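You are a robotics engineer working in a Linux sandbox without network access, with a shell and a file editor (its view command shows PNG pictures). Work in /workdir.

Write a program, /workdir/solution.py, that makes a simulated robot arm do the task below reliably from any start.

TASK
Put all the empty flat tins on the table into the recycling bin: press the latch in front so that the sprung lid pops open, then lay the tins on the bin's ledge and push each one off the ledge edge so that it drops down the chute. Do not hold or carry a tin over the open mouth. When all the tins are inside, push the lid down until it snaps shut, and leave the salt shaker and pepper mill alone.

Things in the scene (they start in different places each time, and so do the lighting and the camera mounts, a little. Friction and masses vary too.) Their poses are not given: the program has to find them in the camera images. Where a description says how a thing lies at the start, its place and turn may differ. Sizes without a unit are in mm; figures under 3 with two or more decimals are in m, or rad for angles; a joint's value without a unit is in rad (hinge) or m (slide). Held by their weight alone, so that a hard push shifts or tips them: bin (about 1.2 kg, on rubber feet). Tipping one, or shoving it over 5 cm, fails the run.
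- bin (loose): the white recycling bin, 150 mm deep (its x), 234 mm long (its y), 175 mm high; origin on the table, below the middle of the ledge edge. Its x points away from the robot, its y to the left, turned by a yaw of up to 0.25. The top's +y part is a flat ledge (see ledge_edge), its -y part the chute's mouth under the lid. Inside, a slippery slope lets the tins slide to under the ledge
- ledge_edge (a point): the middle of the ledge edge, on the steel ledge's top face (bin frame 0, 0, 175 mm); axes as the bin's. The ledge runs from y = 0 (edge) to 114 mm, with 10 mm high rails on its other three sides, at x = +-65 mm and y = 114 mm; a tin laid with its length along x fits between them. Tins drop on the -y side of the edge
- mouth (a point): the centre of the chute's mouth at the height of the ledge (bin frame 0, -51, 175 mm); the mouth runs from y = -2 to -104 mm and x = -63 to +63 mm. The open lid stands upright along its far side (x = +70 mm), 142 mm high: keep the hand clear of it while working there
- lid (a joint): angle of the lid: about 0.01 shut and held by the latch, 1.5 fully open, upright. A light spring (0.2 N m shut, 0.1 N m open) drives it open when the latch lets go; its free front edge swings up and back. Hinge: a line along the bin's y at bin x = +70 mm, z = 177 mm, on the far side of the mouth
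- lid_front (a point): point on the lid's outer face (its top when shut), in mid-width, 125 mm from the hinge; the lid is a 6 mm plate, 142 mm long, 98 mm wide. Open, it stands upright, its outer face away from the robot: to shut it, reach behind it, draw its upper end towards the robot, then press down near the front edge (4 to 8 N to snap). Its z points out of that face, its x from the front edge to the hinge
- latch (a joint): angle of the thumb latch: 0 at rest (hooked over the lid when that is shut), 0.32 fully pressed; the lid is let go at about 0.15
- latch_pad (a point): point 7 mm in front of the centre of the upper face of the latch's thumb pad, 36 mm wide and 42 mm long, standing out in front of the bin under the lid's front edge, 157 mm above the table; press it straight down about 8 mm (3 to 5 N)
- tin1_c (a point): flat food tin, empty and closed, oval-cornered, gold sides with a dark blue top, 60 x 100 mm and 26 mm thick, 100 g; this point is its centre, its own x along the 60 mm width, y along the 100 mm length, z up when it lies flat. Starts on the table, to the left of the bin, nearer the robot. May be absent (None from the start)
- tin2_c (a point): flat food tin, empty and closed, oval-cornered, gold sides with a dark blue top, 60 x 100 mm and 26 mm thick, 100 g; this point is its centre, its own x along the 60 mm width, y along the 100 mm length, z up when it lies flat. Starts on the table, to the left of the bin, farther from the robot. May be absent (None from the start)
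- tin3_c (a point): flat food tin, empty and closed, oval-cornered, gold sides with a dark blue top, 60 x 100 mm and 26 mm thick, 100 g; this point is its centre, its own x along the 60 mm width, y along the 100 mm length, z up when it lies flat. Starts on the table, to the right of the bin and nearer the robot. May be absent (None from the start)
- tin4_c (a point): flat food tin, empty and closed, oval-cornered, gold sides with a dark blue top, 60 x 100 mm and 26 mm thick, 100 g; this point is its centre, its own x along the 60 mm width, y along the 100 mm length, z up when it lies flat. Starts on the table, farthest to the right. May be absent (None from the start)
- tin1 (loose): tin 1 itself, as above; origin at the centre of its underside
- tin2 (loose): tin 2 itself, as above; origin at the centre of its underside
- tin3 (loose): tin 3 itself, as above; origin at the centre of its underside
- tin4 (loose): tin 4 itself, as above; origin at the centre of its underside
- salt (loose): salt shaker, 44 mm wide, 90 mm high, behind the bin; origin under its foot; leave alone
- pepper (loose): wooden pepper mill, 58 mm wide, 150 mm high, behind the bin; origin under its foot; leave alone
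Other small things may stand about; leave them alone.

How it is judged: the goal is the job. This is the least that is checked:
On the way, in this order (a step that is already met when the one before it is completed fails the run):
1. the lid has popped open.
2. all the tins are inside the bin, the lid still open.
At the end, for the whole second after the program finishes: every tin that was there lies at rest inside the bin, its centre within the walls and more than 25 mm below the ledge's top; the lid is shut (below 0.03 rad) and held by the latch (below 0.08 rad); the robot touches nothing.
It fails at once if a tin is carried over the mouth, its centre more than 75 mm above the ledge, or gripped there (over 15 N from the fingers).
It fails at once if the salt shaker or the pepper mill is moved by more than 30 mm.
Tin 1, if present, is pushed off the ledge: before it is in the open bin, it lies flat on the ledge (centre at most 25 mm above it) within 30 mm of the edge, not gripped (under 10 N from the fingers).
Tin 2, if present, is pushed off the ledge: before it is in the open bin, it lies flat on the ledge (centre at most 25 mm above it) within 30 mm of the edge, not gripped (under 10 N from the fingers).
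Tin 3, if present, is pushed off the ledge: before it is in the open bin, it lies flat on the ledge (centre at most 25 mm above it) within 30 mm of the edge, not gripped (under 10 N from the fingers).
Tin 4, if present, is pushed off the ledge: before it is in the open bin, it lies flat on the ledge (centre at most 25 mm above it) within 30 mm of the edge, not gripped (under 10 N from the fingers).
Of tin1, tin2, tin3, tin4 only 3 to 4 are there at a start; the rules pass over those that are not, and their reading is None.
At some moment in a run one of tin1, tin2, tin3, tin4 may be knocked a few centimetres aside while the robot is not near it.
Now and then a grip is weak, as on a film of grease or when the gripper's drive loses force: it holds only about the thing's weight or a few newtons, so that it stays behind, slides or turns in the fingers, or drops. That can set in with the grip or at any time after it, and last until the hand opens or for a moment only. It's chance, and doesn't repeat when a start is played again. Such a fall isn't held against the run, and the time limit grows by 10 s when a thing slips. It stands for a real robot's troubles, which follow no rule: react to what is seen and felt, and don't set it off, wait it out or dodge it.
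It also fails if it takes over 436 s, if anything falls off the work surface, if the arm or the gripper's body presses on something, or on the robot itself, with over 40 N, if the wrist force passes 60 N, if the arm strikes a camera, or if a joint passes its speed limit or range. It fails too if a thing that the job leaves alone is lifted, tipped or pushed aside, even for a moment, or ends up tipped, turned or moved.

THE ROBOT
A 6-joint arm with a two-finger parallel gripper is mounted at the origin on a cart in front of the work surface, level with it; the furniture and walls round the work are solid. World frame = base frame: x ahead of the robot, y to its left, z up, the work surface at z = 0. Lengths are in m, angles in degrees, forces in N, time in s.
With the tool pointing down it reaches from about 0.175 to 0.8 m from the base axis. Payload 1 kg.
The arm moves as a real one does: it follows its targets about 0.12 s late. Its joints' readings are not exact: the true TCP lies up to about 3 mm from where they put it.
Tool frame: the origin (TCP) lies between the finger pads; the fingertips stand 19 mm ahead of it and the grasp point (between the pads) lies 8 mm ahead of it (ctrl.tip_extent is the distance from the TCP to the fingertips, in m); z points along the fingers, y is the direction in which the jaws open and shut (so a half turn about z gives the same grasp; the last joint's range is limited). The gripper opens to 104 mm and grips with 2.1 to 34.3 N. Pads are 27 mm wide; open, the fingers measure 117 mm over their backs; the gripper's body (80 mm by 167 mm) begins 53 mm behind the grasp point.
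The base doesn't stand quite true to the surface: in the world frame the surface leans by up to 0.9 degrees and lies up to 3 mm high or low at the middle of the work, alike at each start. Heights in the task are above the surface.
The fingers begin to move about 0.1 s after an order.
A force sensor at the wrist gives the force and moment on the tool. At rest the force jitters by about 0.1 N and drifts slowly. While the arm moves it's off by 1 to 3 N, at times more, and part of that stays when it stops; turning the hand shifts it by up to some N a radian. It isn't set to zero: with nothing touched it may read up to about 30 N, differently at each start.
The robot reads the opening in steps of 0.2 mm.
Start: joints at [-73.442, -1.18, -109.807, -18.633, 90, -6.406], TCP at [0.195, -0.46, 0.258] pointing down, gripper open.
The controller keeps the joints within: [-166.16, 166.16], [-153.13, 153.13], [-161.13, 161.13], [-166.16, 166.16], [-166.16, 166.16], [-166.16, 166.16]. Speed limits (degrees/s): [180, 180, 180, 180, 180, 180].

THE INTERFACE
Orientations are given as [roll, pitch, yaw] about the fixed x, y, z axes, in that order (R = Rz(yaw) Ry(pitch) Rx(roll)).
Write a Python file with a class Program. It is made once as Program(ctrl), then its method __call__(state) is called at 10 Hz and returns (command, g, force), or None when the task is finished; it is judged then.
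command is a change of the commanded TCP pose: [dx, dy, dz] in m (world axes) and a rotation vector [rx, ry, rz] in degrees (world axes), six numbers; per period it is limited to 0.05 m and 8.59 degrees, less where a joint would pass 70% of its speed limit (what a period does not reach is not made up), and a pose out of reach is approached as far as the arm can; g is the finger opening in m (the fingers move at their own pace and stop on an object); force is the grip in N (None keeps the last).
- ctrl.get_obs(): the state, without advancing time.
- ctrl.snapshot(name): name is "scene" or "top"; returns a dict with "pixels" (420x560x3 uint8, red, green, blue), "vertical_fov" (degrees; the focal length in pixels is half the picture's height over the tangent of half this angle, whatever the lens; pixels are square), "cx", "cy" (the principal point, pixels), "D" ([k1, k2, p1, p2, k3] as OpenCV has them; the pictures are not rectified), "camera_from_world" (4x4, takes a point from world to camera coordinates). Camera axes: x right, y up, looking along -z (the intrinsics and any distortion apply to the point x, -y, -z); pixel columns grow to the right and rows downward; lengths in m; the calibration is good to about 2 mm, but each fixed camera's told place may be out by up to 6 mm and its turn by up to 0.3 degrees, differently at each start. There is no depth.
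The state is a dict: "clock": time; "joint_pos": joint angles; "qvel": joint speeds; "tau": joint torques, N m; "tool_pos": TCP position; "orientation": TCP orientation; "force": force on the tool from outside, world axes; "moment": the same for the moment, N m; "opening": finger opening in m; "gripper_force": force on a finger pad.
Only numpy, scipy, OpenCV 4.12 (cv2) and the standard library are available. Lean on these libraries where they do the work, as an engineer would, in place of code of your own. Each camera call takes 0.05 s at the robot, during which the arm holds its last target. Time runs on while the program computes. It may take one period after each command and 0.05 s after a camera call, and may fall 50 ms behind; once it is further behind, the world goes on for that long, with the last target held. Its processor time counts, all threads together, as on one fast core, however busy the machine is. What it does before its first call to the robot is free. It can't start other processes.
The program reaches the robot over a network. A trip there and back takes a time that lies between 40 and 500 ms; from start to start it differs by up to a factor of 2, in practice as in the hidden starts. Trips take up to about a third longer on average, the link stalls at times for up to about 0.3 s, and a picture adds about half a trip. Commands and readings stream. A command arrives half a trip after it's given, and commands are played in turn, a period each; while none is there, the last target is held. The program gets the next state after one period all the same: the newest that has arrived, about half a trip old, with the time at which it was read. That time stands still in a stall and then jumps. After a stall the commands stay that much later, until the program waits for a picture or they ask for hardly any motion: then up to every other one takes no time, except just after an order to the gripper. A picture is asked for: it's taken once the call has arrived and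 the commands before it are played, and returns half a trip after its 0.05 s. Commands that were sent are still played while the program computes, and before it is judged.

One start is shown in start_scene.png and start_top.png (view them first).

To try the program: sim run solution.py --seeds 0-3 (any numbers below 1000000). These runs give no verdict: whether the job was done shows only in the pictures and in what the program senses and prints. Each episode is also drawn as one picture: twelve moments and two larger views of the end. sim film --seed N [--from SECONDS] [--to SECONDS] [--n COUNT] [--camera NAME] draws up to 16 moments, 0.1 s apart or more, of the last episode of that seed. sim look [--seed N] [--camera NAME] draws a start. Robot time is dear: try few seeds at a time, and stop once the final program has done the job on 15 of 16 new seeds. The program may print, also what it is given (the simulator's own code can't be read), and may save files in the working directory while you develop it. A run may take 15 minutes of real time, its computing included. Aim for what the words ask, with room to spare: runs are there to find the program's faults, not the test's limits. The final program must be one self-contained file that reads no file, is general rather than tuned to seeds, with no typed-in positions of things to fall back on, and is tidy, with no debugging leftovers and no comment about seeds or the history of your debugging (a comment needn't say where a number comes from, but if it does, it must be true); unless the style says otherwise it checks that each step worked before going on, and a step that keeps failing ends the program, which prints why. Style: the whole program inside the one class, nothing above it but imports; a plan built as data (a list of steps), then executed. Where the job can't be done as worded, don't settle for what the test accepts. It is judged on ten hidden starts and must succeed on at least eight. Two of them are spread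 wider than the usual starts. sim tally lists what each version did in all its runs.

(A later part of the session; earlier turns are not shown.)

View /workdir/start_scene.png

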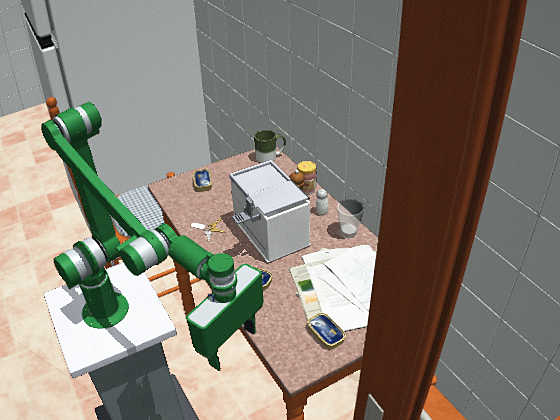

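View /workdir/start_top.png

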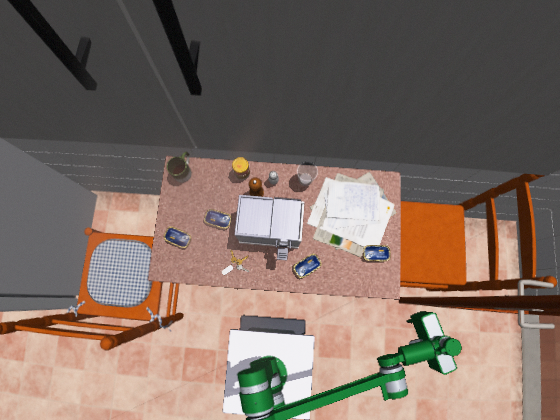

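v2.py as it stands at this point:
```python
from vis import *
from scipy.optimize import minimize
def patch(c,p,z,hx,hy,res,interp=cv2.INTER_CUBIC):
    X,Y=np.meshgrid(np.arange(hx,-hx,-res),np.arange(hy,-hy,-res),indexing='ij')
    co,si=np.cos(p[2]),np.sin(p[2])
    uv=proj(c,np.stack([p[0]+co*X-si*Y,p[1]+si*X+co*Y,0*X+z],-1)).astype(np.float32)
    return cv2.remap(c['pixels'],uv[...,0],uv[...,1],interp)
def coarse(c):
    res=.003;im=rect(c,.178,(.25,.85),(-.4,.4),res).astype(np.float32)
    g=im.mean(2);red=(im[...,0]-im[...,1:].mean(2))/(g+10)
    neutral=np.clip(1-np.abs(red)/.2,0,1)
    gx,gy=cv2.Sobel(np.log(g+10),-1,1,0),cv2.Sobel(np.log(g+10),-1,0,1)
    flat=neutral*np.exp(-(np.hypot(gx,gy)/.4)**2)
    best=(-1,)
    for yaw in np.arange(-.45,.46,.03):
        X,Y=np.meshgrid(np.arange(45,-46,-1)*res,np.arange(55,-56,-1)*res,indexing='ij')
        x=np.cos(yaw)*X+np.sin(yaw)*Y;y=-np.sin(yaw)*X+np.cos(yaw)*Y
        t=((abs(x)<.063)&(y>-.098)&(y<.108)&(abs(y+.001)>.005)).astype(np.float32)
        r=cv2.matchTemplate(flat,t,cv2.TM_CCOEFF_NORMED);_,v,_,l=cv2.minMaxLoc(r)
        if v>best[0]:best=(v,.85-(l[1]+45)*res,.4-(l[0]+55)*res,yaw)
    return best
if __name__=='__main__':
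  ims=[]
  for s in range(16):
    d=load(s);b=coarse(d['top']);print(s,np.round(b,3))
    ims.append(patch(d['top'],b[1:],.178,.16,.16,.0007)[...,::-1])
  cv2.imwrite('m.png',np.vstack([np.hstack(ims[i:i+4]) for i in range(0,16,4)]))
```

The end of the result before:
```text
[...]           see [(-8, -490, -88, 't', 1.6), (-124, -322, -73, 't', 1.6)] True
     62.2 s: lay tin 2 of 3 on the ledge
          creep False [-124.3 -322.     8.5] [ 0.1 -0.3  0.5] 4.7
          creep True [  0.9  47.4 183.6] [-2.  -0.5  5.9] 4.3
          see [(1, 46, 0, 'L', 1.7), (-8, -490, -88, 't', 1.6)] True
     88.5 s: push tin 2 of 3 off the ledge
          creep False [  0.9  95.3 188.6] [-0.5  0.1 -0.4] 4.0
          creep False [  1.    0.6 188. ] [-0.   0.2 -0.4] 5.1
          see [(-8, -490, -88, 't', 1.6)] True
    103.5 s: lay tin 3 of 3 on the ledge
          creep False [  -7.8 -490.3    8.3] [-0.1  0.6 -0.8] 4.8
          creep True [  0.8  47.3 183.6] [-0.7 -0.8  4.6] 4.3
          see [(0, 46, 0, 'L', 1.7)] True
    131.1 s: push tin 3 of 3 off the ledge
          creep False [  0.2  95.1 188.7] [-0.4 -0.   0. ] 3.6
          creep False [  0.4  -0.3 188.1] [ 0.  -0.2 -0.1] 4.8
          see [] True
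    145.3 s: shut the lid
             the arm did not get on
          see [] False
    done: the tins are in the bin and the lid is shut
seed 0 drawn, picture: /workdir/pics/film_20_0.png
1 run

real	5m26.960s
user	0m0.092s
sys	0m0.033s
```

```bash
cd /workdir; cat > show.py <<'E'
from v2 import *
import sys
s=sys.argv[1];pics,log,b,sh,fv=pickle.load(open(f'data/r{s}.pkl','rb'))
ims=[]
for st,n,v in pics[3:]:
    if n!='top':continue
    im=patch(v,b,.178,.2,.2,.001)[...,::-1].copy();cv2.putText(im,'%.0f'%st['clock'],(5,20),0,.6,(0,255,255),2);ims.append(im)
while len(ims)%4: ims.append(0*ims[0])
cv2.imwrite('m.png',np.vstack([np.hstack(ims[i:i+4]) for i in range(0,len(ims),4)]))
for t0,t1 in zip(sys.argv[2::2],sys.argv[3::2]):
  f0=None
  for st,t,o in log:
    if float(t0)<=st['clock']<=float(t1):
        if f0 is None:f0=st['force']
        c,si=np.cos(b[2]),np.sin(b[2]);M=np.array([[c,-si],[si,c]]);p=st['tool_pos'];fl=.0065-.009*p[0]+.009*p[1]
        print('%.2f'%st['clock'],(np.r_[(t[:2]-b[:2])@M,t[2]-fl]*1e3).round(1),(np.r_[(p[:2]-b[:2])@M,p[2]-.019-fl]*1e3).round(1),(st['force']-f0).round(1),round(st['opening']*1e3,1),round(st['gripper_force'],1),np.abs(st['qvel']).max().round(1))
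E
python3 show.py 0 15 22.5 150 159
```

View /workdir/m.png

View /workdir/pics/film_20_0.png

```text
15.00 [-123.  -51.  165.] [-123.   -50.5  178.4] [0. 0. 0.] 0.5 0.0 25.6
15.08 [-123.  -51.  165.] [-123.2  -50.5  169.4] [0.1 1.6 1.1] 0.5 0.0 12.3
15.17 [-123.  -51.  165.] [-123.   -50.5  166.6] [0.  0.9 1.4] 0.5 0.0 4.4
15.30 [-123.   -51.   164.5] [-122.7  -50.5  165.9] [0.8 0.4 1.6] 0.5 0.0 0.5
15.39 [-123.  -51.  164.] [-122.8  -50.5  165.7] [0.7 0.2 1.6] 0.5 0.0 0.2
15.47 [-123.   -51.   163.5] [-122.9  -50.5  165.5] [0.6 0.4 1.4] 0.5 0.0 0.3
15.55 [-123.   -51.   163.3] [-123.   -50.6  165.3] [0.5 0.1 1.3] 0.5 0.0 0.1
15.69 [-123.   -51.   163.1] [-123.   -50.7  165.1] [0.9 0.4 1.3] 0.5 0.0 0.4
15.79 [-123.   -51.   162.7] [-123.   -50.8  164.7] [1.2 0.9 1.3] 0.5 0.0 0.8
15.90 [-123.   -51.   162.2] [-123.   -50.9  164.1] [0.8 0.8 1.4] 0.5 0.0 0.8
15.95 [-123.   -51.   161.9] [-123.   -51.   163.9] [0.7 1.2 1.5] 0.5 0.0 0.7
16.09 [-123.   -51.   161.4] [-123.   -51.   163.4] [0.8 1.  1.7] 0.5 0.0 0.5
16.18 [-123.   -51.   161.2] [-122.9  -51.   163.2] [0.6 0.7 1.6] 0.5 0.0 0.6
16.28 [-123.   -51.   160.9] [-123.   -51.   162.9] [0.5 0.8 1.5] 0.5 0.0 0.7
16.40 [-123.   -51.   160.4] [-123.   -51.   162.3] [0.1 0.5 1.7] 0.5 0.0 0.8
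16.50 [-123.  -51.  160.] [-123.  -51.  162.] [0.8 0.9 1.4] 0.5 0.0 0.8
16.60 [-123.   -51.   159.6] [-123.   -51.   161.6] [0.8 0.7 1.7] 0.5 0.0 0.5
16.69 [-123.   -51.   159.3] [-123.   -51.   161.3] [0.4 1.1 1.4] 0.5 0.0 0.4
16.77 [-123.   -51.   159.1] [-123.   -51.   161.1] [0.6 0.9 1.5] 0.5 0.0 0.7
16.87 [-123.   -51.   158.8] [-123.   -51.   160.8] [1.  0.8 1.4] 0.5 0.0 0.8
17.00 [-123.   -51.   158.3] [-123.   -51.   160.2] [0.8 0.4 1.6] 0.5 0.0 0.8
17.07 [-123.   -51.   157.9] [-123.   -51.   159.9] [0.9 0.7 1.8] 0.5 0.0 0.7
17.19 [-123.   -51.   157.5] [-123.   -51.   159.5] [0.8 0.6 1.7] 0.5 0.0 0.6
17.30 [-123.   -51.   157.2] [-123.   -51.   159.2] [0.5 0.5 1.5] 0.5 0.0 0.5
17.38 [-123.  -51.  157.] [-123.  -51.  159.] [0.8 0.3 1.4] 0.5 0.0 0.6
17.50 [-123.   -51.   156.5] [-123.   -51.   158.5] [0.5 0.1 1.4] 0.5 0.0 0.8
17.60 [-123.   -51.   156.1] [-123.   -51.   158.1] [0.5 0.3 0.7] 0.5 0.0 0.8
17.70 [-123.   -51.   155.7] [-123.   -51.   157.7] [0.3 0.5 1.1] 0.5 0.0 0.6
17.79 [-123.   -51.   155.4] [-122.9  -51.   157.4] [0.1 0.6 1.6] 0.5 0.2 0.5
17.88 [-123.   -51.   155.4] [-122.9  -51.   157.4] [0.  1.  1.9] 0.5 0.5 3.9
18.00 [-123.   -51.   154.9] [-122.9  -51.   156.9] [-0.4  0.9  3. ] 0.5 0.7 0.8
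18.10 [-123.   -51.   154.6] [-122.9  -51.   156.6] [-1.1  0.6  3.8] 0.5 1.1 0.9
18.19 [-123.   -51.   154.2] [-122.9  -51.   156.2] [-1.5  0.4  3.8] 0.5 1.2 0.7
18.27 [-123.   -51.   153.9] [-122.9  -51.   155.9] [-1.5  0.7  3.9] 0.5 1.3 0.5
18.38 [-123.   -51.   153.7] [-122.9  -50.9  155.7] [-1.   0.9  4.2] 0.5 1.3 0.3
18.49 [-123.   -51.   153.3] [-122.9  -50.9  155.3] [-1.2  0.6  4.3] 0.5 1.3 0.6
18.58 [-123.  -51.  153.] [-122.9  -50.9  155. ] [-1.3  0.7  4.5] 0.5 1.4 0.7
18.68 [-123.   -51.   152.6] [-122.9  -50.9  154.6] [-1.4  1.   4.1] 0.5 1.3 0.7
18.75 [-123.   -51.   152.3] [-122.9  -50.9  154.3] [-1.4  0.8  4.5] 0.5 1.7 0.9
18.89 [-123.   -51.   152.1] [-122.9  -50.9  154.1] [-1.8  0.9  5.1] 0.5 1.9 0.4
18.98 [-123.   -51.   151.8] [-122.9  -50.9  153.8] [-1.8  0.6  5. ] 0.5 2.0 0.6
19.07 [-123.   -51.   151.5] [-122.8  -50.9  153.5] [-2.1  0.6  5.2] 0.5 2.1 0.7
19.18 [-123.   -51.   151.1] [-122.8  -50.9  153.1] [-2.3  0.9  5.8] 0.5 2.2 1.1
19.30 [-123.   -51.   150.8] [-122.8  -50.9  152.8] [-2.3  1.2  5.7] 0.5 2.4 0.6
19.40 [-123.   -51.   150.5] [-122.8  -50.9  152.5] [-2.3  0.7  5.5] 0.5 2.4 0.5
19.50 [-123.   -51.   150.3] [-122.7  -50.9  152.3] [-2.   1.1  6. ] 0.5 2.5 0.4
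19.60 [-123.  -51.  150.] [-122.7  -50.9  152. ] [-1.4  1.4  6.2] 0.5 2.6 0.6
19.69 [-123.   -51.   149.7] [-122.7  -50.9  151.7] [-1.6  1.1  6.6] 0.5 2.7 0.7
19.79 [-123.   -51.   149.4] [-122.7  -50.9  151.4] [-1.9  1.3  6.9] 0.5 2.8 0.7
19.89 [-123.   -51.   149.2] [-122.6  -50.9  151.2] [-2.   1.1  7. ] 0.5 2.9 0.4
20.00 [-123.  -51.  149.] [-122.6  -50.9  151. ] [-1.8  1.2  7.1] 0.5 3.0 0.5
20.09 [-123.   -51.   148.8] [-122.6  -50.9  150.8] [-1.8  1.2  7.2] 0.5 3.0 0.6
20.20 [-123.   -51.   148.6] [-122.5  -50.9  150.6] [-1.9  1.   7.5] 0.5 3.1 0.6
20.30 [-123.   -51.   148.3] [-122.5  -50.9  150.3] [-2.1  1.1  7.6] 0.5 3.2 0.6
20.40 [-123.   -51.   148.2] [-122.4  -50.9  150.2] [-2.6  0.8  7.9] 0.5 3.5 1.1
20.47 [-123.   -51.   148.1] [-122.4  -50.9  150.1] [-3.   0.8  8.3] 0.5 3.8 2.5
20.59 [-123.   -51.   150.1] [-122.4  -50.8  150.1] [-3.2  0.9  9.2] 0.5 4.4 0.3
20.68 [-123.   -51.   150.1] [-122.3  -50.8  150. ] [-4.1  0.8 10. ] 0.5 4.9 0.3
20.78 [-123.   -51.   150.1] [-122.3  -50.8  150. ] [-5.3  0.9 10.8] 0.5 5.4 0.3
20.90 [-123.   -51.   150.1] [-122.3  -50.8  149.9] [-5.9  0.9 11.5] 0.5 5.8 0.3
21.00 [-123.   -51.   150.1] [-122.3  -50.8  149.9] [-6.3  0.9 11.8] 0.5 5.9 0.1
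21.09 [-123.   -51.   150.1] [-122.4  -50.8  150. ] [-3.2  0.9 10.5] 0.5 4.9 0.8
21.19 [-123.   -51.   156.2] [-122.5  -50.9  150. ] [-1.8  1.   9.7] 0.5 4.2 0.4
21.30 [-123.   -51.   173.1] [-122.5  -50.9  150. ] [-1.9  1.4  9.4] 0.5 4.1 0.1
21.39 [-123.   -51.   196.1] [-122.5  -50.9  150. ] [-1.9  1.1  9.6] 0.5 4.1 0.1
21.48 [-123.   -51.   219.1] [-122.5  -50.9  150. ] [-1.9  1.2  9.5] 0.5 4.1 0.1
21.59 [-123.  -51.  236.] [-122.6  -50.9  150.1] [-0.3  1.2  7.6] 0.5 3.1 4.0
21.67 [-123.   -51.   242.1] [-122.9  -51.   151.8] [1.  1.8 5.3] 0.5 2.3 10.2
21.77 [-127.6  -53.8  242.1] [-124.6  -51.7  159.7] [0.9 1.8 0.7] 0.5 0.0 29.6
21.90 [-140.8  -62.1  242.1] [-124.8  -51.7  181.8] [0.2 0.9 2.3] 0.5 0.0 38.2
21.98 [-161.3  -74.9  242.1] [-124.2  -51.6  200.7] [-0.1  0.3  1.8] 0.5 0.0 37.2
22.10 [-187.2  -91.1  242.1] [-123.7  -51.4  223.5] [ 0.9 -0.4  3.6] 0.5 0.0 24.4
22.15 [-216.  -109.   242.1] [-123.6  -51.4  230. ] [0.8 0.9 1.3] 0.5 0.0 18.6
22.15 [-244.7 -127.   242.1] [-123.6  -51.4  230. ] [0.8 0.9 1.3] 0.5 0.0 18.6
22.39 [-270.6 -143.1  242. ] [-135.3  -59.   241.1] [0.7 2.1 1. ] 0.5 0.0 27.0
22.49 [-291.2 -156.   241.9] [-151.   -69.3  241.4] [-1.6  0.5  1.5] 0.5 0.0 28.8
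150.07 [ 47.1 -51.  293.8] [ 88.4 -51.9 297.8] [0. 0. 0.] 20.0 0.0 11.0
150.18 [ 37.4 -51.  290.4] [ 82.9 -51.8 298.5] [ 1.9 -0.4  0.5] 20.0 0.4 13.7
150.26 [ 27.6 -51.  285.9] [ 77.4 -51.8 298.3] [ 2.4 -0.8  0.3] 20.0 0.4 16.4
150.37 [ 18.  -51.  280.4] [ 69.3 -51.9 297.7] [ 1.4 -0.6 -1.5] 20.0 0.4 18.8
150.47 [  8.9 -51.  274.1] [ 61.  -52.  296.6] [ 1.3 -0.1 -1.3] 20.0 0.4 21.2
150.57 [  0.5 -51.  267. ] [ 52.  -52.1 294.6] [ 0.9 -0.5  1.1] 20.0 0.4 22.9
150.68 [ -7.1 -51.  259.3] [ 41.8 -52.2 291.4] [ 1.5 -0.4  0.9] 20.0 0.4 24.3
150.75 [-13.7 -51.  251.3] [ 34.6 -52.2 288.6] [ 0.5 -0.8 -0.1] 20.0 0.4 24.7
150.85 [-19.2 -51.  243.2] [ 25.  -52.3 283.9] [ 0.9 -0.1  0.6] 20.0 0.4 25.1
150.95 [-23.7 -51.  235.4] [ 15.7 -52.4 278.3] [ 1.8 -0.4  0.3] 20.0 0.4 24.9
151.07 [-27.5 -51.  228.2] [  5.5 -52.5 270.6] [ 2.1 -1.4  0.5] 20.0 0.4 23.8
151.12 [-30.1 -51.  221.6] [  0.8 -52.5 266.5] [ 0.9 -1.4  0.2] 20.0 0.4 23.2
151.27 [-32.2 -51.  215.9] [ -9.4 -52.5 255.7] [2.2 0.1 0.6] 20.0 0.4 20.5
151.38 [-33.5 -51.  211.3] [-15.9 -52.5 247.1] [ 0.7 -0.7  0.5] 20.0 0.4 18.3
151.47 [-34.5 -51.  208. ] [-20.9 -52.5 239.3] [ 0.9 -0.5  1.6] 20.0 0.4 16.2
151.57 [-35.1 -51.  205.9] [-25.1 -52.5 231.6] [ 0.1 -1.   1. ] 20.0 0.4 13.8
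151.66 [-35.3 -51.  205.2] [-27.9 -52.4 225.6] [ 0.8 -0.4  1.6] 20.0 0.4 11.8
151.78 [-35.7 -51.  204.3] [-30.8 -52.4 218.4] [1.1 0.2 2. ] 20.0 0.4 9.2
151.88 [-36.9 -51.  202.2] [-32.5 -52.1 214. ] [ 0.5 -1.8  1.6] 20.0 0.4 7.2
151.97 [-38.  -51.  200.1] [-33.7 -51.8 210.8] [ 0.6 -0.5  1.2] 20.0 0.4 4.9
152.07 [-38.5 -51.  199.2] [-34.6 -51.4 207.9] [ 1.1 -1.4  0.8] 20.0 0.4 2.9
152.17 [-38.5 -51.  199.2] [-35.1 -51.3 206.4] [ 0.7 -1.   1.1] 20.0 0.4 1.9
152.25 [-38.5 -51.  199.2] [-35.4 -51.2 205.4] [ 0.8 -1.   1.2] 20.0 0.4 2.1
152.36 [-38.5 -51.  199.2] [-36.1 -50.9 203.7] [ 1.3 -0.1  1.2] 20.0 0.4 3.6
152.47 [-38.5 -51.  199.2] [-37.4 -50.7 201.3] [ 1.6 -0.7  1. ] 20.0 0.4 3.3
152.57 [-38.5 -51.  199.2] [-38.2 -50.7 199.6] [1.6 0.2 0.7] 20.0 0.4 1.5
152.67 [-38.5 -51.  198.7] [-38.4 -50.7 199.2] [ 1.4 -0.2  1.2] 20.0 0.4 0.5
152.78 [-38.5 -51.  198.2] [-38.5 -50.7 199.1] [ 1.2 -0.2  1.2] 20.0 0.4 0.3
152.88 [-38.5 -51.  197.7] [-38.5 -50.7 199.1] [1.1 0.  1.3] 20.0 0.4 0.2
152.97 [-38.5 -51.  197.2] [-38.5 -50.7 199.1] [ 1.4 -0.2  1.1] 20.0 0.4 0.2
153.06 [-38.5 -51.  197.1] [-38.5 -50.7 199.1] [ 1.6 -0.2  1.4] 20.0 0.4 0.1
153.18 [-38.5 -51.  196.9] [-38.6 -50.7 198.9] [ 1.4 -0.1  1.1] 20.0 0.4 0.6
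153.25 [-38.5 -51.  196.8] [-38.6 -50.7 198.8] [ 1.1 -0.2  1. ] 20.0 0.4 0.9
153.33 [-38.5 -51.  196.4] [-38.6 -50.6 198.4] [1.1 0.  1.3] 20.0 0.4 0.7
153.46 [-38.5 -51.  195.9] [-38.7 -50.6 197.6] [1.  0.5 1.3] 20.0 0.4 0.6
153.54 [-38.5 -51.  195.4] [-38.7 -50.6 197.2] [0.8 0.1 1. ] 20.0 0.5 0.5
153.66 [-38.5 -51.  195.2] [-38.7 -50.6 197.2] [ 0.5 -0.1  1.6] 20.0 0.7 0.1
153.77 [-38.5 -51.  195.1] [-38.6 -50.5 197.1] [ 0.6 -0.   2.2] 20.0 0.8 4.7
153.87 [-38.5 -51.  195. ] [-38.6 -50.5 197. ] [-0.4 -0.3  3.2] 20.0 1.2 0.8
153.96 [-38.5 -51.  194.8] [-38.5 -50.5 196.8] [-1.1 -0.2  4. ] 20.0 1.5 0.7
154.07 [-38.5 -51.  194.3] [-38.6 -50.5 196.1] [-1.3 -0.6  4. ] 20.0 1.6 0.7
154.16 [-38.5 -51.  193.8] [-38.7 -50.5 195.7] [-1.7 -0.3  4.3] 20.0 1.7 0.5
154.27 [-38.5 -51.  193.4] [-38.7 -50.5 195.4] [-1.8 -0.4  3.9] 20.0 1.8 0.2
154.38 [-38.5 -51.  193.2] [-38.7 -50.5 195.2] [-2.1 -0.6  4.1] 20.0 1.9 0.3
154.47 [-38.5 -51.  193. ] [-38.7 -50.5 195. ] [-2.5 -0.3  4.7] 20.0 1.9 0.6
154.55 [-38.5 -51.  192.7] [-38.7 -50.5 194.7] [-2.6  0.3  4.7] 20.0 2.1 0.6
154.68 [-38.5 -51.  192.2] [-38.7 -50.5 194.1] [-3.3  0.4  5.3] 20.0 2.3 0.7
154.76 [-38.5 -51.  191.8] [-38.7 -50.5 193.8] [-4.   0.2  5.5] 20.0 2.4 0.5
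154.87 [-38.5 -51.  191.6] [-38.7 -50.5 193.6] [-4.2  0.2  5.9] 20.0 2.6 0.4
154.93 [-38.5 -51.  191.5] [-38.7 -50.5 193.5] [-4.2  0.4  6.2] 20.0 2.7 0.4
155.07 [-38.5 -51.  191.1] [-38.7 -50.5 193.1] [-4.7 -0.1  6.3] 20.0 2.7 0.5
155.18 [-38.5 -51.  190.8] [-38.8 -50.5 192.8] [-5.2  0.1  6.9] 20.0 2.9 0.5
155.28 [-38.5 -51.  190.4] [-38.8 -50.5 192.4] [-5.4 -0.   7.4] 20.0 3.1 0.6
155.38 [-38.5 -51.  190.2] [-38.8 -50.5 192.2] [-5.4 -0.3  7.4] 20.0 3.2 0.3
155.45 [-38.5 -51.  190.2] [-38.8 -50.5 192.2] [-5.4 -0.2  7.7] 20.0 3.3 0.2
155.55 [-38.5 -51.  190.1] [-38.7 -50.4 192.1] [-5.4 -0.1  7.9] 20.0 3.4 0.4
155.55 [-38.5 -51.  190.1] [-38.7 -50.4 192.1] [-5.4 -0.1  7.9] 20.0 3.4 0.4
155.77 [-38.5 -51.  189.6] [-38.7 -50.4 191.5] [-6.1  0.   8.5] 20.0 3.6 0.4
155.88 [-38.5 -51.  189.2] [-38.7 -50.4 191.2] [-5.6  0.4  8.5] 20.0 3.6 0.2
155.97 [-38.5 -51.  189.1] [-38.6 -50.4 191.1] [-4.7 -0.   7.2] 20.0 2.8 0.4
156.06 [-38.5 -51.  188.6] [-38.9 -50.4 190.1] [-1.7 -0.   3.1] 20.0 1.3 0.9
156.15 [-38.5 -51.  188.1] [-38.9 -50.4 189.6] [-2.5 -0.3  3.5] 20.0 1.6 0.2
156.25 [-38.5 -51.  187.6] [-38.8 -50.4 189.5] [-3.2 -0.   4.3] 20.0 1.8 0.4
156.37 [-38.5 -51.  187.2] [-38.8 -50.4 189.2] [-3.5  0.5  4.5] 20.0 1.9 1.2
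156.45 [-38.5 -51.  187.2] [-38.7 -50.4 189.2] [-3.4  0.5  5.2] 20.0 2.0 0.4
156.57 [-38.5 -51.  186.7] [-38.7 -50.5 188.7] [-3.4  0.8  4.9] 20.0 2.0 1.0
156.66 [-38.5 -51.  186.4] [-38.6 -50.5 188.4] [-3.3  1.   5.2] 20.0 2.0 0.9
156.77 [-38.5 -51.  185.9] [-38.5 -50.5 187.7] [-1.7  1.5  3.3] 20.0 1.3 1.2
156.85 [-38.5 -51.  185.4] [-38.5 -50.7 187.1] [-0.5  1.4  2.5] 20.0 0.8 0.8
156.97 [-38.5 -51.  184.9] [-38.4 -51.1 186.8] [-0.1  0.8  1.8] 20.0 0.5 4.8
157.07 [-38.5 -51.  184.5] [-38.4 -51.3 186.5] [0.6 0.8 1. ] 20.0 0.3 0.8
157.17 [-38.5 -51.  184.1] [-38.4 -51.6 186.1] [ 0.7 -0.1  0.7] 20.0 0.1 0.7
157.27 [-38.5 -51.  183.6] [-38.5 -51.8 185.5] [0.3 0.2 0.4] 20.0 0.0 0.8
157.37 [-38.5 -51.  183.2] [-38.5 -51.7 185.2] [0.4 0.1 0.1] 20.0 0.0 0.9
157.47 [-38.5 -51.  182.8] [-38.4 -51.6 184.8] [0.6 0.2 0.4] 20.0 0.0 0.9
157.57 [-38.5 -51.  182.6] [-38.3 -51.5 184.6] [0.3 0.1 1.3] 20.0 0.3 11.1
157.68 [-38.5 -51.  182.4] [-38.3 -51.5 184.4] [-0.3 -0.2  1.8] 20.0 0.5 0.9
157.78 [-38.5 -51.  181.9] [-38.3 -51.5 183.9] [-0.8  0.2  1.7] 20.0 0.5 0.7
157.86 [-38.5 -51.  181.5] [-38.4 -51.5 183.5] [-0.6 -0.5  1.8] 20.0 0.5 0.7
157.93 [-38.5 -51.  181.3] [-38.3 -51.5 183.3] [-1.3 -0.4  2.2] 20.0 0.8 0.5
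158.06 [-38.5 -51.  181.1] [-38.3 -51.5 183.1] [-2.  -0.5  3. ] 20.0 1.3 0.4
158.17 [-38.5 -51.  181. ] [-38.3 -51.4 183. ] [-3.3 -0.5  3.9] 20.0 1.7 0.4
158.26 [-38.5 -51.  180.8] [-38.3 -51.4 182.8] [-4.3 -0.8  5.3] 20.0 2.2 0.6
158.38 [-38.5 -51.  180.6] [-38.2 -51.4 182.6] [-5.6 -1.   6.5] 20.0 3.0 0.5
158.45 [-38.5 -51.  180.5] [-38.2 -51.4 182.5] [-6.1 -0.9  7. ] 20.0 3.2 0.4
158.57 [-38.5 -51.  180.4] [-38.2 -51.4 182.4] [-6.3 -1.1  7.2] 20.0 3.4 0.3
158.68 [-38.5 -51.  180.4] [-38.2 -51.4 182.4] [-6.5 -1.   7.7] 20.0 3.6 0.3
158.77 [-38.5 -51.  180.3] [-38.2 -51.4 182.3] [-7.  -0.8  8.1] 20.0 3.8 0.3
158.88 [-38.5 -51.  180.3] [-38.2 -51.4 182.3] [-7.7 -1.1  8.9] 20.0 4.0 0.3
158.96 [-38.5 -51.  180.2] [-38.2 -51.4 182.2] [-7.9 -0.8  8.9] 20.0 4.1 0.1
```

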